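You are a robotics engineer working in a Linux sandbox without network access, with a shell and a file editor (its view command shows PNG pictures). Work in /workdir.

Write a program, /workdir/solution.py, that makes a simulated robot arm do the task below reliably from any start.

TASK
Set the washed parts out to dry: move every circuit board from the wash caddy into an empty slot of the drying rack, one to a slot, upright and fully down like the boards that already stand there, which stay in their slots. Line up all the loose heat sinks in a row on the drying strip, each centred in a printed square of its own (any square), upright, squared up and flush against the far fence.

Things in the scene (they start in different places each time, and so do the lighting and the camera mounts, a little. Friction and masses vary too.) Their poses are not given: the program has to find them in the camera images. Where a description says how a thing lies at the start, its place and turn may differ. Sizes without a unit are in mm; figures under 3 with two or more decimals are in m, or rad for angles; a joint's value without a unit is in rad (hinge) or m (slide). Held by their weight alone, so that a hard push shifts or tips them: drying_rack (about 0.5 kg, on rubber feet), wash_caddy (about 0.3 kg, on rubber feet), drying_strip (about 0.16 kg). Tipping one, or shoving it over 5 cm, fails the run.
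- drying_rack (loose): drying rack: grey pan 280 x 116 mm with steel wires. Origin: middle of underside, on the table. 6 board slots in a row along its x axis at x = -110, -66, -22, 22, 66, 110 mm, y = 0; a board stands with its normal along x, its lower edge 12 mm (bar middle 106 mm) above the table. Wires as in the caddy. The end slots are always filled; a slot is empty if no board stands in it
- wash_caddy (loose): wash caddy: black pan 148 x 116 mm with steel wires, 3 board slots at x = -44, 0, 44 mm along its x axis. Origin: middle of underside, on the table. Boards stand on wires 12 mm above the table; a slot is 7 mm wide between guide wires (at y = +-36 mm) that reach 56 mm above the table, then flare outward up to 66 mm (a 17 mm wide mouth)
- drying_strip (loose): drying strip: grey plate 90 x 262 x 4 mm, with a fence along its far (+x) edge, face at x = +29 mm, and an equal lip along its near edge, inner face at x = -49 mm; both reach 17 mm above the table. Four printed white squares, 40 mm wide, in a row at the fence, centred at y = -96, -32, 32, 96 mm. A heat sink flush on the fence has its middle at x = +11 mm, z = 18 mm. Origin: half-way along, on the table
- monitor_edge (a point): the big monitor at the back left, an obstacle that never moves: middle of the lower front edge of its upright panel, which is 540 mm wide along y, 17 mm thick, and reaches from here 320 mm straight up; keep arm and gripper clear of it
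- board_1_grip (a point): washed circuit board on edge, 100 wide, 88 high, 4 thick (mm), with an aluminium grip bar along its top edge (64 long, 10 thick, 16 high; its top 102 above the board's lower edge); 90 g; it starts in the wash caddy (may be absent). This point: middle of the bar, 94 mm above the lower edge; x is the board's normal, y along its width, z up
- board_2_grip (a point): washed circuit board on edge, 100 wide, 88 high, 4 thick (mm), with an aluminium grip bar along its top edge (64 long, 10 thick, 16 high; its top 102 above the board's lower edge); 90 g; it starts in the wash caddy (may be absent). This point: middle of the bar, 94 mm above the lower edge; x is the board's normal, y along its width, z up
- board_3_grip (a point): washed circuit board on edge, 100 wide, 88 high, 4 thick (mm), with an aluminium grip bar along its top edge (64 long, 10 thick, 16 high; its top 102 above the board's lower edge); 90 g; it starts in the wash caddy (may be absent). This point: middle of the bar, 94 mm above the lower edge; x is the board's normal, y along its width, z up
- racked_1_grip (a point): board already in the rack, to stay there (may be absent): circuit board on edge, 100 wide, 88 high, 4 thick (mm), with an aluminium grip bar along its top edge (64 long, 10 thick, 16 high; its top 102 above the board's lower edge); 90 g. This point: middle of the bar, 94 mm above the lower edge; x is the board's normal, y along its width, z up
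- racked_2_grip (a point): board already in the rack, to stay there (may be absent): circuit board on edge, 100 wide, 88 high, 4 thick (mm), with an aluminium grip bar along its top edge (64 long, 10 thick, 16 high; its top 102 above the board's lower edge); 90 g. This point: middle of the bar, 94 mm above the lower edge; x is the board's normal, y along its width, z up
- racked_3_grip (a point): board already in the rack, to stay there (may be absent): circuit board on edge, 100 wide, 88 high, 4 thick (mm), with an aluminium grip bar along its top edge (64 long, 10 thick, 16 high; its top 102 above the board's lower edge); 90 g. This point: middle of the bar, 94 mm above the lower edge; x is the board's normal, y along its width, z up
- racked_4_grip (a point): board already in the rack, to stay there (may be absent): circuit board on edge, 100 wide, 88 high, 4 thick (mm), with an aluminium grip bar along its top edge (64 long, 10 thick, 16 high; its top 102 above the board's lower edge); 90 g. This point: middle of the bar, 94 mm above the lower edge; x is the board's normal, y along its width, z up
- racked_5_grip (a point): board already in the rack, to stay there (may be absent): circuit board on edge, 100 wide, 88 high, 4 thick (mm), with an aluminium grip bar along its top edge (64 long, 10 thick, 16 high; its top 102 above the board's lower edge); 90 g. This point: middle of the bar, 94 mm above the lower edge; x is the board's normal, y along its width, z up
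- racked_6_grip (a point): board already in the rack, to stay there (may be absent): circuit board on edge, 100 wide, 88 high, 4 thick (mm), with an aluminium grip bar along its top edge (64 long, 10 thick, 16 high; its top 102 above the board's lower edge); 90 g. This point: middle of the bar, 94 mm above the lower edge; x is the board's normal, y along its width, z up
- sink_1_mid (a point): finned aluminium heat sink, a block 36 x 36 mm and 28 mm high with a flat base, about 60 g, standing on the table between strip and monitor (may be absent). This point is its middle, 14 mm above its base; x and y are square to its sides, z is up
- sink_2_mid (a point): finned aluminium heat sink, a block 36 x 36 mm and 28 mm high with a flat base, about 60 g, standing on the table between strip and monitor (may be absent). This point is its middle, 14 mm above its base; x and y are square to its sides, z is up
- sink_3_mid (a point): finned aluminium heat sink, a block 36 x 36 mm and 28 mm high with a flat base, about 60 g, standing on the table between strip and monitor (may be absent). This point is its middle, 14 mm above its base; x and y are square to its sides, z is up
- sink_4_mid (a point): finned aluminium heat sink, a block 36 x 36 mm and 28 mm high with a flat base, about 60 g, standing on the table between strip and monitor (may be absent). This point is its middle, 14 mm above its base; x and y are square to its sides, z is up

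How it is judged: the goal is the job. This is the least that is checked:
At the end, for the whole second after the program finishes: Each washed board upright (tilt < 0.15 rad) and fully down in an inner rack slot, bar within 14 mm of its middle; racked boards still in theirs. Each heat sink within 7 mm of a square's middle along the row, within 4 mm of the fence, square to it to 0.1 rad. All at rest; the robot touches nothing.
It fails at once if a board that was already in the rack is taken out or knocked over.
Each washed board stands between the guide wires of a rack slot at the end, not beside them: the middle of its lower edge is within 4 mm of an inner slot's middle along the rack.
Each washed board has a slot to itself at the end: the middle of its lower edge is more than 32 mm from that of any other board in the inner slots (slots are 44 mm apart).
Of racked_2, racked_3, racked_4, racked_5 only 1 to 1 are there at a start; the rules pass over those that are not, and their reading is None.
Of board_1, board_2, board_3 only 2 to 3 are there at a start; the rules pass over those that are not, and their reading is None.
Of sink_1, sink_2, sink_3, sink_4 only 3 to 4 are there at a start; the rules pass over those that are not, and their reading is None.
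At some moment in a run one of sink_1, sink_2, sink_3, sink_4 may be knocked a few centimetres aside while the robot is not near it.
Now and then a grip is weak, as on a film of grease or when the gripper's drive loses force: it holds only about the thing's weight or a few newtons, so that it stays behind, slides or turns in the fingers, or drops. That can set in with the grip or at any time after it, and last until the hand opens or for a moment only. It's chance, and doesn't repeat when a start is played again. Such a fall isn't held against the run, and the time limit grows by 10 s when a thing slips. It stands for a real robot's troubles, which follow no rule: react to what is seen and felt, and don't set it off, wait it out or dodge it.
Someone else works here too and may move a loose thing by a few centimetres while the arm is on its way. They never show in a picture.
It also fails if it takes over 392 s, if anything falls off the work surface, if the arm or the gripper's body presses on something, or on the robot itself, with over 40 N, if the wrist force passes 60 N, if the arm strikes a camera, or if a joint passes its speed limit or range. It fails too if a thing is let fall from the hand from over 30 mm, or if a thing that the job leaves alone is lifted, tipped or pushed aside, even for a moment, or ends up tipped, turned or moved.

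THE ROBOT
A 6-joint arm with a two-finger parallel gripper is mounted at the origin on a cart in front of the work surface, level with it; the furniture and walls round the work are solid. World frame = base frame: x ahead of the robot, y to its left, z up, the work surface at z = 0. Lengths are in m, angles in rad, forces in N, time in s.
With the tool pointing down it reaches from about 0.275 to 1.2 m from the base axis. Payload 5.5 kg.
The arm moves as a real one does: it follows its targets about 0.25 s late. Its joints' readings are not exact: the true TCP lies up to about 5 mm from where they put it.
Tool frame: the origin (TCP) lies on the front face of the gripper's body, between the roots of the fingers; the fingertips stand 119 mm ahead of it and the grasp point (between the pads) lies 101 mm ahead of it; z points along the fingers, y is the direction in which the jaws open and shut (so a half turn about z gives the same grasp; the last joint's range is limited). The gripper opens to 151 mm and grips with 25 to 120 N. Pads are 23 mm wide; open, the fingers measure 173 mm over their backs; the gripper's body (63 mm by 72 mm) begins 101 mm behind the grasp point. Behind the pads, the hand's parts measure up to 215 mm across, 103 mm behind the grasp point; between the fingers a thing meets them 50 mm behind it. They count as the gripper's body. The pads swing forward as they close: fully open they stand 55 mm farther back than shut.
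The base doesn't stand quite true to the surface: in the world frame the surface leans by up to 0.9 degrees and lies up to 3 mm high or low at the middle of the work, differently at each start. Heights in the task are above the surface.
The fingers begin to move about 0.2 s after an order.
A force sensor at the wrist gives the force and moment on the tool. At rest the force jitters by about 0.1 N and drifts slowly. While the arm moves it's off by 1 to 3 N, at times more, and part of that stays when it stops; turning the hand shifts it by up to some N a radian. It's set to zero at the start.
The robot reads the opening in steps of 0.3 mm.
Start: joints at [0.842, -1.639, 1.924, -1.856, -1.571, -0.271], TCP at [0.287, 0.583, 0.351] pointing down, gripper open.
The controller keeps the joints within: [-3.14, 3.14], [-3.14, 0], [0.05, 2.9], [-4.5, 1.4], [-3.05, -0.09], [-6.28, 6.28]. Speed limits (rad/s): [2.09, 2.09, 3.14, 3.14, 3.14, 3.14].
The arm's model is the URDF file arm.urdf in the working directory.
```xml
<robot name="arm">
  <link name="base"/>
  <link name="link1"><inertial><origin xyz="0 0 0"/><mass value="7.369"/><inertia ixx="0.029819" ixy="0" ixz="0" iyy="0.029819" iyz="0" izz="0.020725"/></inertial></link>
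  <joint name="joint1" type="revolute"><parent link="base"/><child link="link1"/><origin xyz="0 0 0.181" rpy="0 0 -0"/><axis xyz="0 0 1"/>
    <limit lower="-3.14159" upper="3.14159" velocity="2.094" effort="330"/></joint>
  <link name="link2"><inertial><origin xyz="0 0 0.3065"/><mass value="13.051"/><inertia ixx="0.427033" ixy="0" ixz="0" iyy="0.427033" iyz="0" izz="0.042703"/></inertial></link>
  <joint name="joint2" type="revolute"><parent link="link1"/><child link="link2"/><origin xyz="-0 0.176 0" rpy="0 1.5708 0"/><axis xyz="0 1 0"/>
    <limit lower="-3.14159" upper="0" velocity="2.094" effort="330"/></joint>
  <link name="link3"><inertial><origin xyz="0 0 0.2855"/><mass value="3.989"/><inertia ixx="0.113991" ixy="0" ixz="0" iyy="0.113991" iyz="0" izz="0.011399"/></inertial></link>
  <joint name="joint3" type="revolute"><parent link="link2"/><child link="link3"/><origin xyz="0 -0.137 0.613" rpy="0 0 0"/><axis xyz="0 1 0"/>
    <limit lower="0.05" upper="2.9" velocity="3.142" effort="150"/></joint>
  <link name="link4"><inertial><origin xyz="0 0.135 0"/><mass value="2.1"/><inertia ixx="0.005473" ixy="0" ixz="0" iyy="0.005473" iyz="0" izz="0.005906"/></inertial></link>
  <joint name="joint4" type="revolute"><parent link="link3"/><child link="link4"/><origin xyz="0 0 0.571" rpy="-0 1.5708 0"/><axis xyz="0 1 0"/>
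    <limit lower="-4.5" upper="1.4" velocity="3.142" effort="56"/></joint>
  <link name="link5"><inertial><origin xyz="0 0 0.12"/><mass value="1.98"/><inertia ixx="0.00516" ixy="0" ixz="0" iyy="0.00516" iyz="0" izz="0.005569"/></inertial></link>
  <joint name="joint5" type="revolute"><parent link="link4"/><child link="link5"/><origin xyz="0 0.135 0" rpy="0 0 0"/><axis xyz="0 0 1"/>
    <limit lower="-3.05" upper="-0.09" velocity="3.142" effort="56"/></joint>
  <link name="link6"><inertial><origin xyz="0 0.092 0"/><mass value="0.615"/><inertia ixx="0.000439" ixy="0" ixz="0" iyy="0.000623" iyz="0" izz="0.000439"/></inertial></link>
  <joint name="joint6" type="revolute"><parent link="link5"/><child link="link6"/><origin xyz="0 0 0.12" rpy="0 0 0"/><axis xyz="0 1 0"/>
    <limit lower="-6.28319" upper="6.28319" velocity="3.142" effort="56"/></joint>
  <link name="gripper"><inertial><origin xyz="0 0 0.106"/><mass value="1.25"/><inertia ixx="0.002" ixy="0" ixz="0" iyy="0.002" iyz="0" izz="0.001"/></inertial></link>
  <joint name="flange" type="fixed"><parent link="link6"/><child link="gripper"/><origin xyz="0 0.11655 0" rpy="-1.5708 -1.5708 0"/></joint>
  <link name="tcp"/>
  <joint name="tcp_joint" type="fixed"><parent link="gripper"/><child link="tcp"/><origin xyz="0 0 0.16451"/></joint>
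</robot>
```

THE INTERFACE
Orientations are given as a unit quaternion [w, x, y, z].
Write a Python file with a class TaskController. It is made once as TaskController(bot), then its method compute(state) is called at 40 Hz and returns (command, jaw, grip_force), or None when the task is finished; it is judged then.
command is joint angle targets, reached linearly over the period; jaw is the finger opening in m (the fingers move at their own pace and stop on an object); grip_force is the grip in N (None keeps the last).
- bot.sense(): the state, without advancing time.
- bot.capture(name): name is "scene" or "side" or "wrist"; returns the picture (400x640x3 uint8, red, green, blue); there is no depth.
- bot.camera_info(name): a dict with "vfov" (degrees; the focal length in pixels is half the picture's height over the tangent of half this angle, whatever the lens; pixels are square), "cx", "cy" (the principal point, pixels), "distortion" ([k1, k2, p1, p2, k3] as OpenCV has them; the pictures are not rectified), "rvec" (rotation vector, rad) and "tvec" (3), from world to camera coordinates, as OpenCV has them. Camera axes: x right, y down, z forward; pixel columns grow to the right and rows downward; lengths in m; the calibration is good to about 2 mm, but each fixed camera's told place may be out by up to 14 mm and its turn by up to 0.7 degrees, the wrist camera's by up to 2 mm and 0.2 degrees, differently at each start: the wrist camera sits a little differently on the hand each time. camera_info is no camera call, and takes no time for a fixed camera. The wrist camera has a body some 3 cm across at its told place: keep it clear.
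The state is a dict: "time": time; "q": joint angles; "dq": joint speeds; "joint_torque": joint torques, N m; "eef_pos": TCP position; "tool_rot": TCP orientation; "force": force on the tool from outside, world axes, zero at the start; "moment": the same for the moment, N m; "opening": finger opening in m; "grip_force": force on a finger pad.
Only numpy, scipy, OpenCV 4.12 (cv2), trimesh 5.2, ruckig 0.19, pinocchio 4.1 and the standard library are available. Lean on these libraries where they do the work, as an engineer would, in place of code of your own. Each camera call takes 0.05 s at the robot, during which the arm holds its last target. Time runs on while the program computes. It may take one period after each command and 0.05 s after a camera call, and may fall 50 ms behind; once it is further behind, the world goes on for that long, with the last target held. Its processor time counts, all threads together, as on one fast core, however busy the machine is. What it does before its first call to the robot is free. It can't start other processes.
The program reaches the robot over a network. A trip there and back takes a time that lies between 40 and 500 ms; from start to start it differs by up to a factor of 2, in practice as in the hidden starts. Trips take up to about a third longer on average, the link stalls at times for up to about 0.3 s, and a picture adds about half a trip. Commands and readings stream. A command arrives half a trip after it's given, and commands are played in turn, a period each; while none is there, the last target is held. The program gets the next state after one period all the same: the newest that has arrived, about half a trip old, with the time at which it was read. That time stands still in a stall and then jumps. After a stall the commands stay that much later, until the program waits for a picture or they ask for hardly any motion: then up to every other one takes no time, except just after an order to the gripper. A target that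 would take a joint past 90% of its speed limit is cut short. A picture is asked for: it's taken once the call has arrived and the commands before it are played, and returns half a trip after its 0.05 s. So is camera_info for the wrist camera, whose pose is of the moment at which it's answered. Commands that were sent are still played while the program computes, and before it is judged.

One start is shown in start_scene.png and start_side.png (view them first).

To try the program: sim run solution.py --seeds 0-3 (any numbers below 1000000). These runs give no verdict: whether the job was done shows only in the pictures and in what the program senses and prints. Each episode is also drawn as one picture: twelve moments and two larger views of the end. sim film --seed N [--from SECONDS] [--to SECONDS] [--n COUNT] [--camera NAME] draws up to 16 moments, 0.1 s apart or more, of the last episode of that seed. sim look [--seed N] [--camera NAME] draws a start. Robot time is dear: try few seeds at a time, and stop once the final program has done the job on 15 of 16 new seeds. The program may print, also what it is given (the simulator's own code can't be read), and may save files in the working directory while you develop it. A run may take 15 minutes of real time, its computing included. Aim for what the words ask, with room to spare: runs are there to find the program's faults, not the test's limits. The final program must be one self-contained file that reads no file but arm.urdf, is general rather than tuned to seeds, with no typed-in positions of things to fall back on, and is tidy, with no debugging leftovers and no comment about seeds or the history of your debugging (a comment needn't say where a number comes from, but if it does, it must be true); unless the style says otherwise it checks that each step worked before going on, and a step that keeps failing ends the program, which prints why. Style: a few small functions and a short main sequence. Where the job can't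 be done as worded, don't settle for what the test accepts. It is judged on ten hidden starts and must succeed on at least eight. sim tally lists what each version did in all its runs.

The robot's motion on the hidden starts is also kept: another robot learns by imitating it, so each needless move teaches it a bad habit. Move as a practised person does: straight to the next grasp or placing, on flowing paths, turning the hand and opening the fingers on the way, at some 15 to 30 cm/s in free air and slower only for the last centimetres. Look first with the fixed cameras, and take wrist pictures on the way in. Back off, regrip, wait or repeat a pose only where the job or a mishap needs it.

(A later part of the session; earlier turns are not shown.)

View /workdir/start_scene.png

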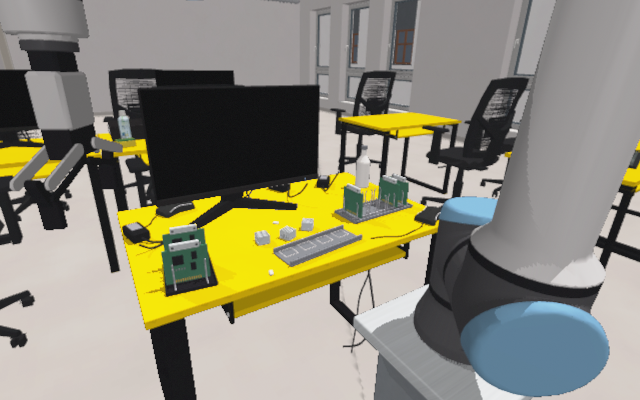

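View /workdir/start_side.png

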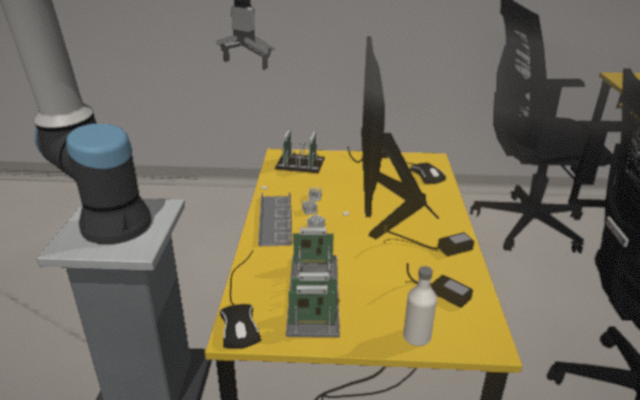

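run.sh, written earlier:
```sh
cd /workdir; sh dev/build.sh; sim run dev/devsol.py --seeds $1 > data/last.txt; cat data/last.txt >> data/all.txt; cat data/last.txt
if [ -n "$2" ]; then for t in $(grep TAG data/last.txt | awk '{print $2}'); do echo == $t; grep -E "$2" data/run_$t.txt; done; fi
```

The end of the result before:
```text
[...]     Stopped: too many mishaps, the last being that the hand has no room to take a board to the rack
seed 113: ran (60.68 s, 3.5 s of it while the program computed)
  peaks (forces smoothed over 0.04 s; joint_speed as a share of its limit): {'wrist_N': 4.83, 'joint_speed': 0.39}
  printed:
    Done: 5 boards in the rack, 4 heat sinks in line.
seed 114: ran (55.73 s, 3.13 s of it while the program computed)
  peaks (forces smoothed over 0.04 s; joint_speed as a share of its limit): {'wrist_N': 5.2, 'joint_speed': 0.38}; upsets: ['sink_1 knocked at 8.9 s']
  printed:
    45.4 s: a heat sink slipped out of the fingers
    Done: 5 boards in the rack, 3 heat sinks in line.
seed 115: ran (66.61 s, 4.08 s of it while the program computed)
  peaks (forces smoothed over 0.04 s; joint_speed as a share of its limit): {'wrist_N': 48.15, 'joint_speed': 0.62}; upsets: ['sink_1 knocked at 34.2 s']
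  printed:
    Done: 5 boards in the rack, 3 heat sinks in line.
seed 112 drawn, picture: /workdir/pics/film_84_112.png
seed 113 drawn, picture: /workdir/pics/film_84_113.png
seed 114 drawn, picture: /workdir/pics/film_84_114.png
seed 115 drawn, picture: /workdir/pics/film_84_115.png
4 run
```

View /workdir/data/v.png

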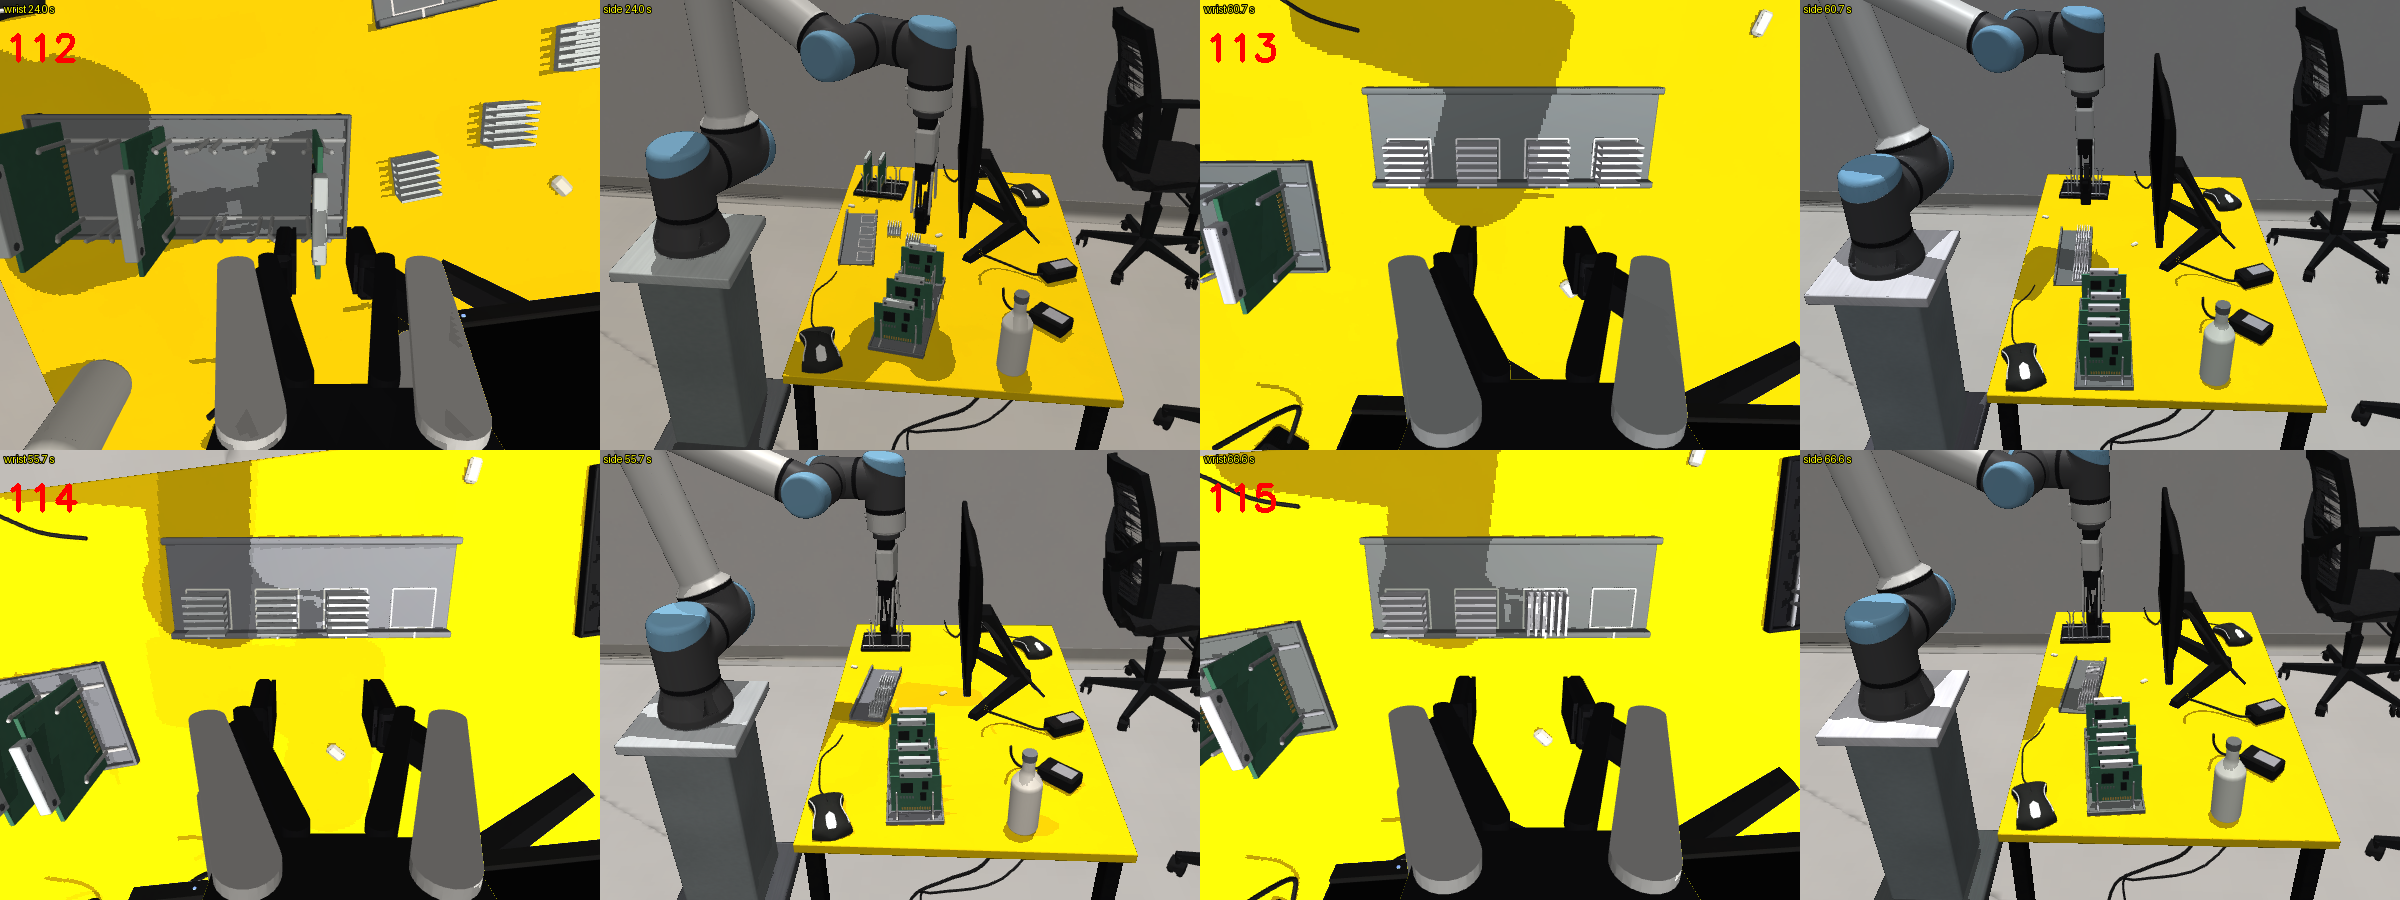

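```bash
cd /workdir && sim look --seed 112 --camera scene; sim look --seed 112 --camera side; sim film --seed 115 --from 28 --to 66 --n 16 --camera wrist; cat src/c_world.py
```

```bash
cd /workdir && cat src/b_vision.py; cat dev/lib.py; cat dev/run.sh; ls dev
```

```text
picture: /workdir/pics/look_5.png
picture: /workdir/pics/look_6.png
picture: /workdir/pics/part_8_115.png


# ---------------------------------------------------------------- finding things

# How far fit() may move a thing along and about its own x, y and z.
ON_TABLE = (0.03, 0.03, 0.003, 0.005, 0.005, 0.2)
NUDGED = (0.003, 0.003, 0.0003, 0.001, 0.001, 0.02)
IN_SLOT = (0.003, 0.01, 0.0005, 0.005, 0.04, 0.03)
STANDING = (0.01, 0.01, 0.001, 0.005, 0.005, 0.2)
LEVEL = (0.01, 0.01, 0.0001, 0.0005, 0.0005, 0.2)
ANYHOW = (0.008, 0.008, 0.008, 0.2, 0.2, 0.2)

# The ways in which a fallen thing lies on a level surface, its own top towards +y where it can be.
SINK_RESTS = [pose(z=0.014), pose(z=0.018, rx=-QUARTER), pose(z=0.018, rx=-QUARTER) @ pose(rz=QUARTER),
              pose(z=0.014, rx=np.pi)]
BOARD_FLAT = pose(0, 0.045, 0.0053, rx=0.035 - QUARTER) @ pose(rz=-QUARTER)


def table_mask(view):
    """The pixels within the outline of the yellow surface within the arm's reach."""
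    pixels = pixels_of(view.kind[..., YELLOW] > 0.7, 2)
    pixels = pixels[np.linalg.norm(view.back_project(pixels, 0.0), axis=1) < 1.1]
    out = np.zeros(view.rgb.shape[:2], np.uint8)
    if len(pixels) > 2:
        cv2.fillConvexPoly(out, cv2.convexHull(pixels.astype(np.int32)), 1)
    return out > 0


def green_patches(view, known=()):
    """Middle pixels of the patches of circuit board outside the known boxes, largest first."""
    green = (cv2.blur(view.kind[..., GREEN], (3, 3)) > 0.4) & ~view.mask(known)
    green = cv2.morphologyEx(green.astype(np.uint8), cv2.MORPH_OPEN, np.ones((4, 4)))
    _, _, stats, middles = cv2.connectedComponentsWithStats(green)
    places = view.back_project(middles[1:], 0.05)
    area = stats[1:, cv2.CC_STAT_AREA] * (np.linalg.norm(places - view.eye, axis=1) / view.focal) ** 2
    order = [i for i in np.argsort(-area) if area[i] > 1.5e-4 and np.linalg.norm(places[i]) < 1.1]
    return middles[1:][order]


def find_monitor(views):
    """The panel's place: the one that is dark inside and light just outside in all the views."""
    def outline(out):
        return np.vstack([grid([0], (-0.27 - out, 0.27 + out), (0.03, 0.1, 0.2, 0.29)),
                          grid([0], (-0.24, -0.16, 0.16, 0.24), (-out, 0.32 + out))])

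    def best(places, blur):
        score = 0
        for view in views:
            dark = cv2.GaussianBlur((view.rgb.max(2) < 75).astype(np.float32), (0, 0), blur)
            inside, outside = (sample(dark, view.project(places[:, None] + points)).mean(1)
                               for points in (outline(-0.015), outline(0.015) - (0.015, 0, 0)))
            score = score + 2 * inside - outside
        return places[score.argmax()]

    rough = best(grid(np.arange(0.3, 1.2, 0.025), steps(0.6, 0.04), np.arange(0, 0.2, 0.03)), 4)
    return pose(*best(rough + grid(*[steps(0.04, 0.005)] * 3), 1.5))


def fit_in_slot(view, slot, pan):
    """A board in a slot; it may lean a little, and stand off centre along the slot."""
    guesses = [slot @ pose(z=-0.094) @ pose(ry=lean) @ pose(0, y, 0.094)
               for lean in steps(0.05, 0.05) for y in steps(0.008, 0.008)]
    rough, _ = search(view, BOARD, guesses, 0, 0.003, pan)
    return fit(view, BOARD, rough, IN_SLOT, pan, (6, 3, 2), slot)


def slot_is_green(view, slot):
    """Whether a board's top edge shows beside its bar; None if that part is out of sight."""
    points = apply(slot, grid(steps(0.007, 0.001), (-0.044, -0.04, 0.04, 0.044), [-0.006]))
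    seen = view.shows(points).reshape(-1, 4).all(0)
    green = sample(view.kind[..., GREEN], view.project(points).reshape(-1, 4, 2)).max(0)
    return bool(green[seen].mean() > 0.6) if seen.any() else None


def find_fins(view, strip):
    """Poses on the strip's plate under the striped tops of upright heat sinks."""
    xs, ys = np.arange(-75, 51), np.arange(-155, 156)
    pixels = view.project(apply(strip, grid(xs, ys, [32]) * MM)).reshape(len(xs), len(ys), 2)
    light = sample(view.kind[..., LIGHT], pixels)
    usable = (view.kind[..., YELLOW] < 0.5) & ~view.mask(view.hand + blinds(placed(PRINT, strip), 0.001))
    ripple = np.clip((light - cv2.GaussianBlur(light, (0, 0), 2)) / 0.25, -1, 1) * sample(usable, pixels)
    u, v = grid(steps(25, 1), steps(25, 1)).T
    angles, scores = np.arange(30) * np.pi / 30, []
    for angle in angles:
        along, across = u * np.cos(angle) + v * np.sin(angle), v * np.cos(angle) - u * np.sin(angle)
        stripes = -np.cos(2 * np.pi * across / 6.64) * (np.abs(along) < 18) * (np.abs(across) < 19.9)
        stripes = (stripes / np.abs(stripes).sum()).reshape(51, 51).astype(np.float32)
        scores.append(cv2.matchTemplate(ripple, stripes, cv2.TM_CCORR))
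    scores, found = np.array(scores), []
    while scores.max() > 0.38 and len(found) < 5:
        k, i, j = np.unravel_index(scores.argmax(), scores.shape)
        note("  fins", scores.max(), xs[i + 25], ys[j + 25], angles[k])
        found.append(strip @ pose(xs[i + 25] * MM, ys[j + 25] * MM, 0.004, rz=angles[k]))
        scores[:, max(i - 32, 0):i + 33, max(j - 32, 0):j + 33] = 0
    return found


def shows_fins(view, sink):
    """Whether nearly every fin's top is lighter than the gaps beside it."""
    points = apply(sink, grid(steps(0.015, 0.0015), steps(0.0166, 0.00332), [0.014]))
    light = sample(view.kind[..., LIGHT], view.project(points).reshape(-1, 11, 2))
    rises = np.median(np.hstack([light[:, :-1:2] - light[:, 1::2], light[:, 2::2] - light[:, 1::2]]), 0)
    note("     rises", np.sort(rises)[[1, 4]])
    return np.sort(rises)[1] > 0.22


def fit_resting_sink(view, floor, rest, others):
    """Fits of a heat sink that lies in one way near the pose `floor`, for each way its fins may run."""
    ways = 2 if abs(rest[2, 2]) > 0.5 else 4
    rough, _ = search(view, SINK_BLOCK, turns(floor @ rest, 0.4 * ways, 0.2), 0.009, 0.003, others)
    level = fit(view, placed(SINK_BLOCK, rest), rough @ inv(rest), STANDING, others, (5, 3)).pose
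    fits = [fit(view, placed(SINK, rest), level @ pose(rz=angle), STANDING, others, (3, 2, 2))
            for angle in (0, QUARTER * ways / 2)]
    return [result._replace(pose=result.pose @ rest) for result in fits]


def fit_sink(view, floor, others, finned, possible):
    """A heat sink near the pose `floor` on a level surface: upright if that fits, else tilted or fallen over."""
    if finned:      # the stripes may have been matched one fin out, and say little about the fins' ends
        guesses = [floor @ pose(x, y, 0.014) for x in steps(0.004, 0.004) for y in steps(0.00664, 0.00664)]
        best = max((fit(view, SINK, search(view, SINK, guesses[i::3], 0, 0.001, others)[0], LEVEL, others, (3, 2))
                    for i in range(3)), key=lambda result: result.quality * possible(result.pose))
    else:
        best = max(fit_resting_sink(view, floor, SINK_RESTS[0], others), key=support)
    if not possible(best.pose):
        best = best._replace(quality=0.0)
    if best.quality > 0.78 or best.quality > 0.68 and shows_fins(view, best.pose):
        return best
    fits = [] if finned else [f for rest in SINK_RESTS[1:] for f in fit_resting_sink(view, floor, rest, others)]
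    for tilt, angle in itertools.product(0.3 * np.vstack([np.eye(2), -np.eye(2)]), (0, QUARTER)[:2 - finned]):
        guess = raised(best.pose, 0.006) @ pose(0, 0, 0, *tilt) @ pose(rz=angle)
        fits.append(fit(view, SINK, search(view, SINK, [guess], 0.009, 0.003, others)[0], ANYHOW, others))
    other = max((f for f in fits if f.pose[2, 2] < 0.99 and possible(f.pose)), key=support, default=best)
    note("     other", best.quality, other.pose, other.quality, other.count)
    return other if other.quality > max(0.7, best.quality + 0.18) else best


def fit_fallen_board(view, pixel, table, others):
    """A board that lies or leans with its green patch near a pixel; `table` sets a pose on the table."""
    fits, free = [], np.multiply(ANYHOW, 2)
    for lean in (0.0, 0.3, 0.65, 1.0, 1.3, QUARTER, 1.85):
        height = 0.008 + 0.05 * abs(np.cos(lean))
        middle = table(pose(*view.back_project(pixel[None], height)[0]))
        rest = pose(z=height, rx=-lean) @ pose(z=0.05, rz=-QUARTER)
        guesses = [middle @ pose(rz=angle) @ rest for angle in steps(np.pi, 0.2)]
        rough, _ = search(view, BOARD, guesses, 0.04, 0.008, others)
        fits.append(fit(view, BOARD, rough, free, others, (12, 8, 6, 4, 3, 2, 2)))
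    middle = max(fits, key=support).pose @ pose(z=-0.045)
    fits += [fit(view, BOARD, middle @ pose(0, 0, 0, 0, *tilt) @ pose(z=0.045), free, others, (8, 6, 4, 3, 2, 2))
             for tilt in grid(*[steps(0.3, 0.3)] * 2)]
    best = max(fits, key=support)
    top = best.pose[:3, 2]
    level = table(pose(*apply(best.pose, (0, 0, -0.045)), rz=np.arctan2(-top[0], top[1])))
    flat = fit(view, placed(BOARD, BOARD_FLAT), level, STANDING, others, (8, 5, 3, 2, 2))
    note("  fallen", best.pose, best.quality, best.count, "flat", flat.pose @ BOARD_FLAT, flat.quality)
    return flat._replace(pose=flat.pose @ BOARD_FLAT) if flat.quality > best.quality - 0.04 else best


def likely_slips(view, shape, hand, others):
    """A few slips between the pads (sideways, down, turn) that bring a held shape onto edges in the picture."""
    edges = visible_edges(view, placed(shape, hand), others, 2.0)
    edges = Edges(*(a[::max(1, len(edges.points) // 150)] for a in edges))
    slips = grid(steps(0.012, 0.002), np.arange(-0.004, 0.027, 0.002), steps(0.6, 0.04))
    x, y, z = apply(inv(hand), edges.points).T
    cos, sin = np.cos(slips[:, 2:]), np.sin(slips[:, 2:])
    points = np.stack([cos * x + sin * z + slips[:, :1], y + 0 * cos, cos * z - sin * x + slips[:, 1:2]], -1)
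    score = np.average(edge_scores(view, edges, apply(hand, points), 2), 1, 0.1 + np.abs(edges.normals[:, 1]))
    return slips[np.argsort(-score)[:30:10]]


def fit_held(view, shape, hand, others, play):
    """How a held shape (drawn in the grasp frame `hand`) has shifted, and how much lower still it may hang.

    It is tried as held firmly (but for an angle `play`), as having slid down, and as having slid and turned.
    """
    firm = fit(view, shape, hand, (0.001, 0.002, 0.0001, play, play, play), others, (6, 4, 3, 2)).pose
    side = hand @ pose(y=offset(hand, firm)[1])
    slid = fit(view, shape, side @ pose(z=2.3 * offset(hand, firm)[0]), (0.00005, 0.001, 0.01, 0.002, 0.002, 0.002),
               others, (3, 2)).pose
    loose = max((fit(view, shape, side @ pose(dx, 0, dz, ry=angle), (0.004, 0.001, 0.004, 0.002, 0.08, 0.002),
                     others, (5, 3, 2)).pose for dx, dz, angle in likely_slips(view, shape, hand, others)),
                key=lambda T: agreement(view, placed(shape, T), others))
    match = [agreement(view, placed(shape, T), others) for T in (firm, slid, loose)]
    note("  held", *(pv(inv(hand) @ T) + "%.2f" % m for T, m in zip((firm, slid, loose), match)))
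    if match[2] > max(match[:2]) + 0.18:
        return inv(hand) @ loose, 0.004
    drop = offset(hand, slid)[2]        # sliding down looks much like a shift towards the camera, and is likelier
    return (inv(hand) @ slid, 0.003) if drop > 0.003 else (inv(hand) @ firm, max(drop, 0))


def agreement(view, boxes, others):
    """The share of matching edges, counting most those that a slip between the pads would move."""
    edges = visible_edges(view, boxes, others, 1.5)
    if len(edges.points) < 12:
        return 0.0
    distance, strength = match_edges(view, edges, 3)
    return np.average(np.sqrt(strength) * (np.abs(distance) < 2), weights=0.03 + edges.normals[:, 1] ** 2)


# ---------------------------------------------------------------- what stands where

class Fixture:
    """The caddy, the rack or the strip, with the boards in its slots (slot number -> pose)."""

    def __init__(self, name, shape, slots=(), filled=()):
        self.name, self.shape, self.slots, self.pose = name, shape, slots, np.eye(4)
        self.boards = {i: slots[i] for i in filled}
        self.sure = set()       # the slots in which a board has been seen clearly

    def slot(self, i):
        return self.pose @ self.slots[i]

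    def nearest(self, T):
        return min(range(len(self.slots)), key=lambda i: apart(self.slot(i), T))

    def move_to(self, T):
        self.boards = {i: T @ inv(self.pose) @ board for i, board in self.boards.items()}
        self.pose = T

    def boxes(self, but=None):
        return placed(self.shape, self.pose) + placed(BOARD, *(T for T in self.boards.values() if T is not but))

    def outline(self):
        return placed(self.boxes(), inv(self.pose))

    def locate(self, view, guess, turn=0.3, others=()):
        """A rough pose near a guess, and its score; the boards also match when the pose is one slot out."""
        T, _ = locate(view, self.outline(), guess, 0.07, turn, others)
        return max((locate(view, self.outline(), T @ pose(x), 0.014, 0.1, others) for x in steps(0.044, 0.044)),
                   key=lambda found: found[1])

    def read_slots(self, view, T, cover, most):
        """With the pan at T: the boards in its slots, and the slots in which they show clearly."""
        fits = [fit_in_slot(view, T @ slot, placed(self.shape, T) + cover) for slot in self.slots]
        green = [slot_is_green(view, T @ slot) for slot in self.slots]
        note("   slots", [(round(float(f.quality), 2), f.count, g) for f, g in zip(fits, green)])
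        matched = [i for i, result in enumerate(fits) if result.quality > (0.4 if green[i] else 0.6)]
        filled = sorted({*matched, *self.sure, *(i for i in self.boards if green[i] is not False)},
                        key=lambda i: (i not in self.sure, -fits[i].quality * fits[i].count, i))[:most]
        return ({i: fits[i].pose if i in matched else T @ self.slots[i] for i in filled},
                {i for i in filled if fits[i].quality > 0.6 and fits[i].count > 50})

    def wires(self):
        return placed(WIRES, *map(self.slot, range(len(self.slots))))


class World:
    """Everything that has been seen, kept up to date from each new picture."""

    def __init__(self, scene, side):
        self.caddy = Fixture("caddy", CADDY, CADDY_SLOTS, (0, 1, 2))
        self.rack = Fixture("rack", RACK, RACK_SLOTS, (0, 5))
        self.strip = Fixture("strip", STRIP)
        self.fixtures = self.caddy, self.rack, self.strip
        self.heights = {}               # where the wrist camera has measured each fixture
        self.fallen, self.sinks = [], []    # poses of the boards that are in no slot, and of the heat sinks
        self.clutter = []
        self.find_fixtures(scene)
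        self.monitor = find_monitor([scene, side])
        for place in self.sink_places(scene):
            T, score = search(scene, SINK_BLOCK, turns(raised(place, 0.014), 0.6, 0.3), 0.009, 0.003)
            if score > 0.38 and self.strip.pose[0, 3] < T[0, 3] < self.monitor[0, 3]:
                self.sinks.append(T)
        self.sink_count, self.board_count = int(np.clip(len(self.sinks), 3, 4)), None
        self.rack.sure = {0, 5}
        self.taken_from, self.lost_at = None, self.caddy.pose
        self.checked = set()            # the looks that need not be taken again

    def find_fixtures(self, scene):
        """Caddy and rack are the two groups of green; the strip lies between them."""
        places = scene.back_project(green_patches(scene), 0.05)
        if len(places) < 2:
            raise Failure("the caddy and the rack are not both in the scene picture")
        left = places[:, 1] > (places[:, 1].min() + places[:, 1].max()) / 2
        groups = [pose(*places[part].mean(0)[:2]) for part in (left, ~left)]
        caddy, rack = ([holder.locate(scene, T, QUARTER) for T in groups]
                       for holder in (self.caddy, self.rack))
        pair = max((caddy[0], rack[1]), (caddy[1], rack[0]), key=lambda p: p[0][1] + p[1][1])
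        self.caddy.move_to(pair[0][0])
        self.rack.move_to(pair[1][0])
        middle = (self.caddy.pose[:3, 3] + self.rack.pose[:3, 3]) / 2
        self.strip.move_to(locate(scene, STRIP, pose(*middle), 0.2, 0.5)[0])
        inner = max(range(1, 5), key=lambda i: search(scene, BOARD, [self.rack.slot(i)], 0.006, 0.003,
                                                      self.rack.boxes())[1])
        self.rack.boards[inner] = self.rack.slot(inner)

    def on_table(self, T):
        """T set level on the table, a plane through the heights measured so far."""
        x, y = T[:2, 3]
        rows = [((1, p[0] - x, p[1] - y), p[2], 0.001) for p in self.heights.values()]
        rows += [((1, 0, 0), 0, 0.008), ((0, 1, 0), 0, 0.007), ((0, 0, 1), 0, 0.007)]
        A, b, sigma = (np.array(column) for column in zip(*rows))
        z, slope_x, slope_y = np.linalg.lstsq(A / sigma[:, None], b / sigma, rcond=None)[0]
        return pose(x, y, z, slope_y, -slope_x) @ pose(rz=heading(T))

    def on_strip(self, T):
        x, y, _ = apply(inv(self.strip.pose), T[:3, 3])
        return -0.052 < x < 0.032 and abs(y) < 0.131

    def floor(self, T):
        """T set level on what lies under it: the strip's plate or the table."""
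        if self.on_strip(T):
            local = inv(self.strip.pose) @ T
            return self.strip.pose @ pose(*local[:2, 3], 0.004, rz=heading(local))
        return self.on_table(T)

    def lined_up(self, sink):
        """Whether a heat sink stands upright in a square, squared up and flush on the fence."""
        local = inv(self.strip.pose) @ sink
        square = min(SQUARES, key=lambda T: apart(T, local))
        x, y, _ = np.abs(local[:3, 3] - square[:3, 3])
        askew = abs(np.sin(2 * heading(local))) / 2
        return x < 0.0025 and y < 0.0045 and askew < 0.06 and local[2, 2] > 0.99

    def boards_missing(self):
        seen = len(self.caddy.boards) + len(self.rack.boards) + len(self.fallen)
        return 0 if self.board_count is None else self.board_count - seen

    def take(self, thing):
        """Note that a thing is now in the hand."""
        self.taken_from, i = thing, self.caddy.nearest(thing)
        self.sinks, self.fallen = ([T for T in things if T is not thing] for things in (self.sinks, self.fallen))
        if apart(self.caddy.slot(i), thing) < 0.015 and thing[2, 2] > 0.98:
            self.caddy.boards.pop(i, None)
            self.caddy.sure.discard(i)
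        self.checked.discard("strip")

    def lose(self, is_sink, place):
        """Note that the held thing has slipped out; close to where it was taken, it has stayed there."""
        self.lost_at, i = place, self.caddy.nearest(self.taken_from)
        stayed = apart(place, self.taken_from) < 0.06
        if is_sink:
            self.sinks.append(self.taken_from if stayed else raised(self.floor(place), 0.014))
        elif stayed and apart(self.caddy.slot(i), self.taken_from) < 0.015:
            self.caddy.boards[i] = self.taken_from

    def boxes(self, but=None):
        """The fixtures, boards and heat sinks as the cameras see them."""
        return ([b for fixture in self.fixtures for b in fixture.boxes(but)]
                + placed(BOARD, *(T for T in self.fallen if T is not but))
                + placed(SINK_BLOCK, *(T for T in self.sinks if T is not but)))

    def obstacles(self, near, but=None):
        """All that stands on the table but the monitor, and last the table itself."""
        return (self.boxes(but) + self.caddy.wires() + self.rack.wires() + self.clutter
                + placed(SURFACE, self.on_table(near)))

    def pass_on_error(self, error):
        """The scene camera misplaces everything much alike: shift the rough places by the mean error so far."""
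        shift = pose(*error / (len(self.heights) + 1))
        self.sinks = [shift @ T for T in self.sinks]
        for fixture in self.fixtures:
            if fixture.name not in self.heights:
                fixture.move_to(shift @ fixture.pose)

    def see_holder(self, view, holder, most=6):
        """Measure the caddy or the rack, and the boards in it, of which there are at most so many."""
        cover = blinds(placed(BOARD, *self.fallen), 0.004)
        T, _ = holder.locate(view, self.on_table(holder.pose), others=cover)
        any_boards = blinds(placed(BOARD, *(T @ slot for slot in holder.slots)), 0.004)
        T = fit(view, holder.shape, T, NUDGED, cover + any_boards).pose
        boards, clear = holder.read_slots(view, T, cover, most)
        freedom = ON_TABLE if apart(view.hand[0].pose, T) < 0.11 else LEVEL     # a slanting view misjudges height
        result = fit(view, holder.shape, T, freedom, cover + blinds(placed(BOARD, *boards.values()), 0.0015),
                     (8, 5, 3, 2, 2), self.on_table(T))
        if result.quality < 0.6:        # little of the pan shows, so go by the boards as well
            result = fit(view, holder.outline(), T, LEVEL, cover, (5, 3, 2, 2))
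        note(holder.name, result.pose, result.quality, "was", holder.pose)
        if result.quality < 0.6:
            holder.move_to(self.on_table(locate(view, holder.outline(), holder.pose, 0.15, 0.6)[0]))
            raise Mishap(f"the {holder.name} was not recognised")
        if holder.name not in self.heights:
            self.pass_on_error(result.pose[:2, 3] - holder.pose[:2, 3])
        holder.pose, self.heights[holder.name] = result.pose, result.pose[:3, 3]
        pan = placed(holder.shape, holder.pose)
        holder.boards = {i: fit(view, BOARD, B, IN_SLOT, pan, (3, 2), holder.slot(i)).pose for i, B in boards.items()}
        holder.sure |= clear
        note("   boards", {i: pv(inv(holder.slot(i)) @ B) for i, B in holder.boards.items()})

    def see_strip(self, view, radius):
        """Measure the strip, and the heat sinks in view."""
        self.clutter, fallen = [], blinds(placed(BOARD, *self.fallen), 0.004)
        T, _ = locate(view, STRIP, self.on_table(self.strip.pose), others=fallen)
        self.move_fixture(self.strip, T)
        cover = fallen + blinds(placed(SINK_BLOCK, *self.sinks), 0.006)
        self.move_fixture(self.strip, fit(view, STRIP, T, ON_TABLE, cover, (8, 5, 3), self.on_table(T)).pose)
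        self.see_sinks(view, radius)
        cover = fallen + blinds(placed(SINK_BLOCK, *self.sinks), 0.003)
        result = fit(view, STRIP + PRINT, self.strip.pose, ON_TABLE, cover, (3, 2, 2), self.on_table(self.strip.pose))
        note("strip", result.pose, result.quality, [pv(inv(result.pose) @ S) + str(self.lined_up(S)) for S in self.sinks if self.on_strip(S)])
        if result.quality < 0.6:
            self.move_fixture(self.strip, self.on_table(locate(view, STRIP, self.strip.pose, 0.15, 0.6)[0]))
            raise Mishap("the strip was not recognised")
        self.strip.pose, self.heights["strip"] = result.pose, result.pose[:3, 3]

    def move_fixture(self, fixture, T):
        """Give a fixture a new pose, along with what stands on it."""
        if fixture is self.strip:
            self.sinks = [T @ inv(fixture.pose) @ S if self.on_strip(S) else S for S in self.sinks]
        fixture.move_to(T)

    def see_surroundings(self, view):
        """Follow the fixtures that are partly in view, which someone may have moved."""
        for fixture in self.fixtures:
            cover = blinds(placed(BOARD, *fixture.boards.values(), *self.fallen) + fixture.wires()
                           + placed(SINK_BLOCK, *self.sinks), 0.003)
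            shape = STRIP + PRINT if fixture is self.strip else fixture.shape
            result = fit(view, shape, fixture.pose, NUDGED, cover, (8, 4, 2))
            if result.count > 30 and result.quality < 0.7:
                T, _ = locate(view, shape + fixture.outline()[len(fixture.shape):], fixture.pose, 0.05, 0.2)
                result = max(result, fit(view, shape, T, LEVEL, cover, (12, 8, 4, 2)), key=support)
            note("  around", fixture.name, result.quality, result.count, pv(inv(fixture.pose) @ result.pose))
            if result.count > 30 and result.quality > 0.65:
                self.move_fixture(fixture, result.pose)

    def sink_places(self, view):
        """Places on the table where a heat sink would fill grey pixels that nothing else explains."""
        known = [b for fixture in self.fixtures for b in fixture.boxes()] + placed(BOARD, *self.fallen)
        unknown = view.mask(blinds(known, 0.002) + view.hand)
        grey = (view.kind[..., :LIGHT].max(2) < 0.5) & (view.rgb[..., 2] > 40) & table_mask(view) & ~unknown
        body = np.array([(0.014 * np.cos(a), 0.014 * np.sin(a), z)
                         for a in np.arange(8) * np.pi / 4 for z in (-0.011, 0.011)] + [(0, 0, 0)] * 2)
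        places = view.back_project(pixels_of(grey, 3)[:30000], self.on_table(self.strip.pose)[2, 3] + 0.014)
        pixels, found = view.project(places[:, None] + body), []
        while len(places) and len(found) < 16:
            evidence = cv2.GaussianBlur(grey + np.float32(0.3) * unknown, (0, 0), 0.002 * view.focal / view.eye[2])
            score = sample(evidence, pixels).mean(1)
            if score.max() < 0.66:
                break
            found.append(self.floor(pose(*places[score.argmax()])))
            grey &= ~view.mask(placed(SINK_BLOCK, raised(found[-1], 0.014)))
        return found

    def measure_sink(self, view, place, finned, neighbours):
        """The fit of a heat sink at a place; one that is remembered there most likely has not moved."""
        fixed = self.caddy.boxes() + self.rack.boxes() + placed(STRIP, self.strip.pose) + placed(BOARD, *self.fallen)
        others = fixed + placed(PRINT, self.strip.pose) + blinds(placed(SINK_BLOCK, *neighbours), 0)
        others = [b for b in others if apart(b.pose, place) < b.half.max() + 0.05]
        solid = fixed + placed(SURFACE, self.on_table(place))
        result = fit_sink(view, self.floor(place), others, finned, lambda T: gap(placed(SINK_BLOCK, T), solid) > -0.004)
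        for S in (S for S in self.sinks if finned and apart(S, place) < 0.012):
            again = fit(view, SINK, raised(self.floor(S), 0.014), LEVEL, others, (2, 2))
            result = again if again.quality > result.quality - 0.06 else result
        note("  sink", finned, result.pose, result.quality, result.count)
        return result

    def see_sinks(self, view, radius):
        """Measure the heat sinks that are within a radius of the hand or not where they were."""
        hand, fits, seen = view.hand[0].pose, [], []
        finned = [T for T in find_fins(view, self.strip.pose) if self.on_strip(T)]
        places = finned + [T for T in self.sink_places(view)
                           if not (self.on_strip(T) and any(apart(T, other) < 0.025 for other in finned))]
        for i, place in enumerate(places):
            striped, distance = i < len(finned), apart(place, hand)
            shown = view.shows(apply(place, CORNERS * (0.022, 0.022, 0.014) + (0, 0, 0.014))).mean()
            unmoved = any(apart(S, place) < (0.004 if striped else 0.007) for S in self.sinks)
            if (shown > (0.85 if striped else 0.6) and place[0, 3] < self.monitor[0, 3] + 0.02
                    and (distance < radius or not unmoved and (distance < 0.1 or not striped))):
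                neighbours = [raised(T, 0.014) for T in places if apart(T, place) > 0.032]
                fits.append(self.measure_sink(view, place, striped, neighbours))
        for result in sorted(fits, key=lambda result: -result.quality):
            if result.quality > 0.62 and all(apart(result.pose, T) > 0.028 for T in seen):
                seen.append(result.pose)
        moved = [T for T in seen if all(apart(T, S) > 0.033 for S in self.sinks)]

        def gone(S):        # on the grey strip a sink is easily overlooked, so more is asked there
            if view.shows(apply(S, CORNERS * 0.02)).mean() < 0.9 or S[2, 2] > 0.9 and shows_fins(view, S):
                return False
            if self.on_strip(S):
                return apart(S, hand) < radius or any(apart(S, T) < 0.09 for T in moved)
            return all(apart(S, T) > 0.02 for T in places)

        self.sinks = seen + [S for S in self.sinks if all(apart(S, T) > 0.033 for T in seen) and not gone(S)]
        note("  sinks", *self.sinks)
        return seen

    def see_fallen(self, view):
        """Measure the boards in view that stand in no slot."""
        self.fallen, background = [], view.hand + blinds(placed(MONITOR, self.monitor), 0.015)
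        for _ in range(self.boards_missing()):
            known = [*self.caddy.boards.values(), *self.rack.boards.values(), *self.fallen]
            for patch in green_patches(view, blinds(placed(BOARD, *known), 0.003) + background)[:2]:
                result = fit_fallen_board(view, patch, self.on_table, self.boxes() + background)
                if result.quality > 0.6 and all(np.linalg.norm(offset(T, result.pose)[:3]) > 0.025 for T in known):
                    self.fallen.append(result.pose)
                    break

    def see_clutter(self, view):
        """Take whatever else is on the table near the hand for low obstacles."""
        known = (blinds(self.boxes() + self.caddy.wires() + self.rack.wires(), 0.004)
                 + blinds(placed(MONITOR, self.monitor), 0.018))
        rest = (view.kind[..., YELLOW] < 0.3) & ~view.mask(known + blinds(view.hand, 0.003))
        rest = cv2.morphologyEx(rest.astype(np.uint8), cv2.MORPH_OPEN, np.ones((3, 3)))
        hand = view.hand[0].pose
        places = view.back_project(pixels_of(rest, 2), self.on_table(hand)[2, 3] + 0.006)
        cells = np.unique(np.round(places[np.linalg.norm(places[:, :2] - hand[:2, 3], axis=1) < 0.2] / 0.006), axis=0)
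        self.clutter = placed([box(HIDDEN, (-3, 3), (-3, 3), (-6, 9))], *(pose(*cell * 0.006) for cell in cells))
```

```text


# ---------------------------------------------------------------- pictures and edge fitting

YELLOW, GREEN, LIGHT = range(3)
Edges = namedtuple("Edges", "points pixels normals channel sign")
Fit = namedtuple("Fit", "pose quality count")       # share of the edge points that match, and their number


class View:
    """A rectified picture with its camera's pose and the boxes that block the view.

    Of the two sets of colour channels, `kind` is nearly blind to shadows and picks
    out the right edge; `linear` then locates that edge without bias.
    """

    def __init__(self, picture, lens, camera, hand=()):
        self.eye, self.to_camera, self.hand = camera[:3, 3], inv(camera), list(hand)
        self.size = np.array(picture.shape[1::-1])
        self.focal = self.size[1] / 2 / np.tan(np.radians(lens["vfov"]) / 2)
        self.centre = np.array([lens["cx"], lens["cy"]])
        K = np.array([[self.focal, 0, lens["cx"]], [0, self.focal, lens["cy"]], [0, 0, 1]])
        maps = cv2.initUndistortRectifyMap(K, np.asarray(lens["distortion"], float), None, K,
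                                           picture.shape[1::-1], cv2.CV_32FC1)
        picture = cv2.remap(picture.astype(np.float32), *maps, cv2.INTER_LINEAR, borderMode=cv2.BORDER_REPLICATE)
        picture = cv2.GaussianBlur(picture, (3, 3), 0.6)
        self.rgb = without_glare(picture)
        r, g, b = cv2.split(picture)
        self.linear = cv2.merge([(r + g) / 2 - b, g - r, b])
        r, g, b = cv2.split(self.rgb)
        yellow = np.clip(np.minimum(((np.minimum(r, g) - b) / (r + 20) - 0.3) / 0.28, (r - 35) / 25), 0, 1)
        green = np.clip((np.minimum(g - 0.75 * r - 0.25 * b, 3 * (g - b)) / (g + 40) - 0.04) / 0.09, 0, 1)
        self.kind = cv2.merge([yellow, green * (1 - cv2.dilate(yellow, np.ones((3, 3)))), np.log(b + 30) / 0.12])
        self.slopes = {}

    def project(self, points):
        p = apply(self.to_camera, points)
        return p[..., :2] / np.maximum(p[..., 2:], 0.01) * self.focal + self.centre

    def rays(self, pixels):
        flat = (pixels - self.centre) / self.focal
        return np.c_[flat, np.ones(len(flat))] @ self.to_camera[:3, :3]

    def back_project(self, pixels, height):
        rays = self.rays(pixels)
        return self.eye + rays * (height - self.eye[2]) / np.minimum(rays[:, 2:], -1e-3)

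    def contains(self, pixels):
        return np.all((pixels > 4) & (pixels < self.size - 5), -1)

    def shows(self, points):
        """Which of the points are in the picture and not behind the hand."""
        pixels = self.project(points)
        return self.contains(pixels) & (cast(self, pixels, self.hand)[0] < 0)

    def mask(self, boxes):
        """The pixels that the boxes cover."""
        out = np.zeros(self.rgb.shape[:2], np.uint8)
        for points in corners(boxes):
            cv2.fillConvexPoly(out, cv2.convexHull(np.round(self.project(points)).astype(np.int32)), 1)
        return out > 0

    def slope(self, blur):
        """Gradients of the `kind` channels, scaled so that a full step gives one."""
        if blur not in self.slopes:
            smooth = cv2.GaussianBlur(self.kind, (0, 0), blur)
            self.slopes[blur] = [cv2.Sobel(smooth, -1, *d, scale=0.32 * blur) for d in ((1, 0), (0, 1))]
        return self.slopes[blur]


def without_glare(picture):
    """The picture less the veil that the bright table throws over it, judged by how red dark things are."""
    r, g, b = cv2.split(picture[::2, ::2])
    dark = cv2.erode(((np.minimum(r, g) - b < 0.5 * (r + 20)) & (b < 110)).astype(np.float32), np.ones((3, 3)))
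    excess, weight = (cv2.GaussianBlur(a, (0, 0), 7) for a in (dark * (r * r - b * b), dark))
    veil = cv2.resize(np.maximum(excess, 0) / (weight + 0.01), picture.shape[1::-1])
    return np.sqrt(np.maximum(picture ** 2 - veil[..., None] * np.float32([1, 0.6, 0]), np.minimum(picture, 25) ** 2))


def sample(image, pixels):
    """Bilinear values at a two-dimensional array of pixels."""
    return cv2.remap(image.astype(np.float32, copy=False), pixels.astype(np.float32), None, cv2.INTER_LINEAR)


def pixels_of(mask, step):
    return np.argwhere(mask[::step, ::step])[:, ::-1] * step


def cast(view, pixels, boxes):
    """For each pixel: which box it shows (-1: none), how deep, and whether on a face that looks up."""
    frames, half = np.array([b.pose for b in boxes]), np.array([b.half for b in boxes], np.float32)
    axes = frames[:, :3, :3].transpose(0, 2, 1)
    eye = (axes @ (view.eye - frames[:, :3, 3])[..., None]).astype(np.float32)
    rays = (axes @ view.rays(pixels).T + 1e-12).astype(np.float32)
    middle, span = -eye / rays, half[..., None] / np.abs(rays)
    enter = middle - span
    depth = enter.max(1)
    depth[(depth > (middle + span).min(1)) | (depth < 0)] = np.inf
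    first, n = depth.argmin(0), np.arange(len(pixels))
    up = np.abs(axes[first, enter[first, :, n].argmax(1), 2]) > 0.7
    return np.where(np.isfinite(depth[first, n]), first, -1), depth[first, n], up


def visible_edges(view, boxes, others=(), spacing=3.0):
    """Points on the edges of `boxes` that show, with the contrast to expect across each."""
    ends = corners(boxes)[:, BOX_EDGES].reshape(-1, 2, 3)
    along = np.diff(view.project(ends), axis=1)[:, 0]
    length = np.linalg.norm(along, axis=1) + 1e-9
    count = np.minimum(length / spacing, 50).astype(int)
    edge = np.repeat(np.arange(len(ends)), count)
    share = (np.arange(len(edge)) - (count.cumsum() - count)[edge] + 0.5) / count[edge]
    points = ends[edge, 0] + share[:, None] * (ends[edge, 1] - ends[edge, 0])
    normals = (along[:, ::-1] * (1, -1) / length[:, None])[edge]
    pixels, scene = view.project(points), [*boxes, *others, *view.hand]
    hit, depth, up = (a.reshape(2, -1) for a in
                      cast(view, np.vstack([pixels + 0.4 * normals, pixels - 0.4 * normals]), scene))
    material, own = np.array([b.material for b in scene] + [TABLE])[hit], hit == edge // len(BOX_EDGES)
    in_front = own.any(0) & (own | (depth > apply(view.to_camera, points)[:, 2] - 0.003)).all(0)
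    channel = np.select([(material == TABLE).any(0), (material == PCB).any(0)], [YELLOW, GREEN], LIGHT)
    lightness = 0.7 * material + up * (material >= GREY)
    level = np.choose(channel, [material == TABLE, material == PCB, lightness])
    sign = np.sign(level[0] - level[1])
    keep = (in_front & view.contains(pixels) & (sign != 0) & (material != HIDDEN).all(0)
            & ~(material == GREY).all(0) & ~((material == METAL).any(0) & (material == WHITE).any(0)))
    sign[((material == METAL) & ~up).any(0) & (material == GREY).any(0)] = 0        # either may be the lighter
    return Edges(*(a[keep] for a in (points, pixels, normals, channel, sign)))


def signed(contrast, sign):
    return np.where(sign == 0, 0.7 * np.abs(contrast), sign * contrast)


def match_edges(view, edges, reach):
    """Look along each edge's normal for its contrast: distance in pixels, and strength from 0 to 1."""
    line, n = steps(reach + 3, 0.5), np.arange(len(edges.pixels))
    pixels = edges.pixels[:, None] + line[:, None] * edges.normals[:, None]

    def rise(image, span):
        profile = sample(image, pixels)[n, :, edges.channel]
        return signed(np.roll(profile, -span, 1) - np.roll(profile, span, 1), edges.sign[:, None])

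    contrast = rise(view.kind, 3)
    best = (np.cbrt(contrast) * np.exp(-0.5 * (line / reach) ** 2) * (np.abs(line) <= reach)).argmax(1)
    sharp = rise(view.linear, 1) * (np.abs(line - line[best, None]) <= 2)
    weight = np.maximum(sharp - 0.4 * sharp.max(1, keepdims=True), 0) + 1e-9
    return weight @ line / weight.sum(1), np.clip((contrast[n, best] - 0.1) / 0.5, 0, 1)


def fit(view, shape, start, sigma, others=(), reaches=(5, 3, 2, 2), prior=None):
    """Fit a shape's edges to a picture, looking for them within ever fewer pixels.

    `sigma` says how far the pose may depart from `prior` in each of its six freedoms.
    """
    T, prior = start, start if prior is None else prior
    stiffness = np.diag(1 / np.square(sigma))
    for reach in reaches:
        edges = visible_edges(view, placed(shape, T), others)
        if len(edges.points) < 12:
            return Fit(start, 0.0, 0)
        distance, strength = match_edges(view, edges, reach)
        pull = np.stack([((view.project(edges.points + 1e-5 * axis) - edges.pixels) * edges.normals).sum(1)
                         for axis in T[:3, :3].T], 1) / 1e-5
        J, step, error = np.c_[pull, np.cross(apply(inv(T), edges.points), pull)], np.zeros(6), offset(prior, T)
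        trust = strength * np.where((edges.channel == LIGHT) & (reach > 4), 0.2, 1)
        for scale in (1.0, 0.7, 0.5, 0.35):
            weight = trust / (1 + ((distance - J @ step) / (scale * reach)) ** 2) ** 2
            step = np.linalg.solve(J.T * weight @ J + stiffness, J.T * weight @ distance - stiffness @ error)
        T = T @ pose(*step)
    return Fit(T, np.mean(np.sqrt(strength) * (np.abs(distance - J @ step) < 1.2)), len(distance))


def edge_scores(view, edges, points, blur):
    """How well the picture shows each edge (columns) at each set of trial points (rows)."""
    pixels, n = view.project(points), np.arange(len(edges.points))
    contrast = sum(sample(image, pixels)[:, n, edges.channel] * edges.normals[:, axis]
                   for axis, image in enumerate(view.slope(blur)))
    return np.clip(signed(contrast, edges.sign), -0.5, 1)


def search(view, shape, guesses, radius, step, others=()):
    """The best match of a shape among the guesses, each slid over a horizontal grid, and its score."""
    slides = grid(steps(radius, step), steps(radius, step), [0])
    blur = max(1, round(0.6 * step * view.focal / np.linalg.norm(guesses[0][:3, 3] - view.eye)))
    best = guesses[0], 0.0
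    for T in guesses:
        edges = visible_edges(view, placed(shape, T), others, max(4.0, 2.5 * blur))
        if len(edges.points) >= 8:
            score = np.average(edge_scores(view, edges, edges.points + slides[:, None], blur), 1,
                               np.where(edges.channel == LIGHT, 0.3, 1))
            if score.max() > best[1]:
                best = pose(*slides[score.argmax()]) @ T, score.max()
    return best


def turns(T, limit, step):
    """T turned about the vertical through its origin."""
    return [pose(*T[:3, 3], rz=angle) @ pose(*-T[:3, 3]) @ T for angle in steps(limit, step)]


def locate(view, shape, guess, radius=0.07, turn=0.3, others=()):
    """A coarse search round a guess, then a fine one."""
    rough, _ = search(view, shape, turns(guess, turn, 0.1), radius, max(0.007, radius / 16), others)
    return search(view, shape, turns(rough, 0.075, 0.025), 0.009, 0.003, others)


def support(result):
    """Matching edge points less the others: for choosing between shapes that show different edges."""
    return (2 * result.quality - 1) * result.count
import warnings;warnings.simplefilter("ignore")
import os;os.system('sh /workdir/dev/build.sh')
from scipy.spatial.transform import Rotation
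exec(open('dev/core.py').read());exec(open('dev/tools.py').read())
def pv(T): return '[%.1f %.1f %.1f | %.3f %.3f %.3f]'%(*T[:3,3]*1000,*Rotation.from_matrix(T[:3,:3]).as_euler('xyz'))
def note(*a): print(*(pv(x) if getattr(x,'shape',0)==(4,4) else '%.3f'%x if isinstance(x,float) else str(x) for x in a))
exec(open('dev/rec.py').read())
np.set_printoptions(legacy='1.25')
def mkview(r): return View(r[1],r[2],r[3],[Box(*b) for b in r[4]])
def mkworld(R,i):
    radius,d,hand=pickle.loads(pickle.dumps(R['worlds'][i]));w=World.__new__(World);w.__dict__.update(d);w.clutter=[]
    w.fixtures=w.caddy,w.rack,w.strip=Fixture("caddy",CADDY,CADDY_SLOTS),Fixture("rack",RACK,RACK_SLOTS),Fixture("strip",STRIP)
    for f,x in zip(w.fixtures,d['fx']): f.pose,f.boards,f.sure=x
    v=mkview(R['views'][i]);v.hand=[Box(*b) for b in hand];return w,v,radius
cd /workdir; sh dev/build.sh; sim run dev/devsol.py --seeds $1 > data/last.txt; cat data/last.txt >> data/all.txt; cat data/last.txt
if [ -n "$2" ]; then for t in $(grep TAG data/last.txt | awk '{print $2}'); do echo == $t; grep -E "$2" data/run_$t.txt; done; fi
a.py
build.sh
cal.py
cal2.py
core.py
devsol.py
drop.txt
ed.py
ends.py
final.sh
fins.py
held.py
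hooks.py
lag.py
lib.py
mini.py
mv.py
peak.py
probe0.py
probe1.py
rec.py
replay.py
run.sh
t1.py
t10.py
t11.py
t2.py
t3.py
t4.py
t5.py
t6.py
t7.py
t8.py
t9.py
tools.py
trace.py
views.py
```

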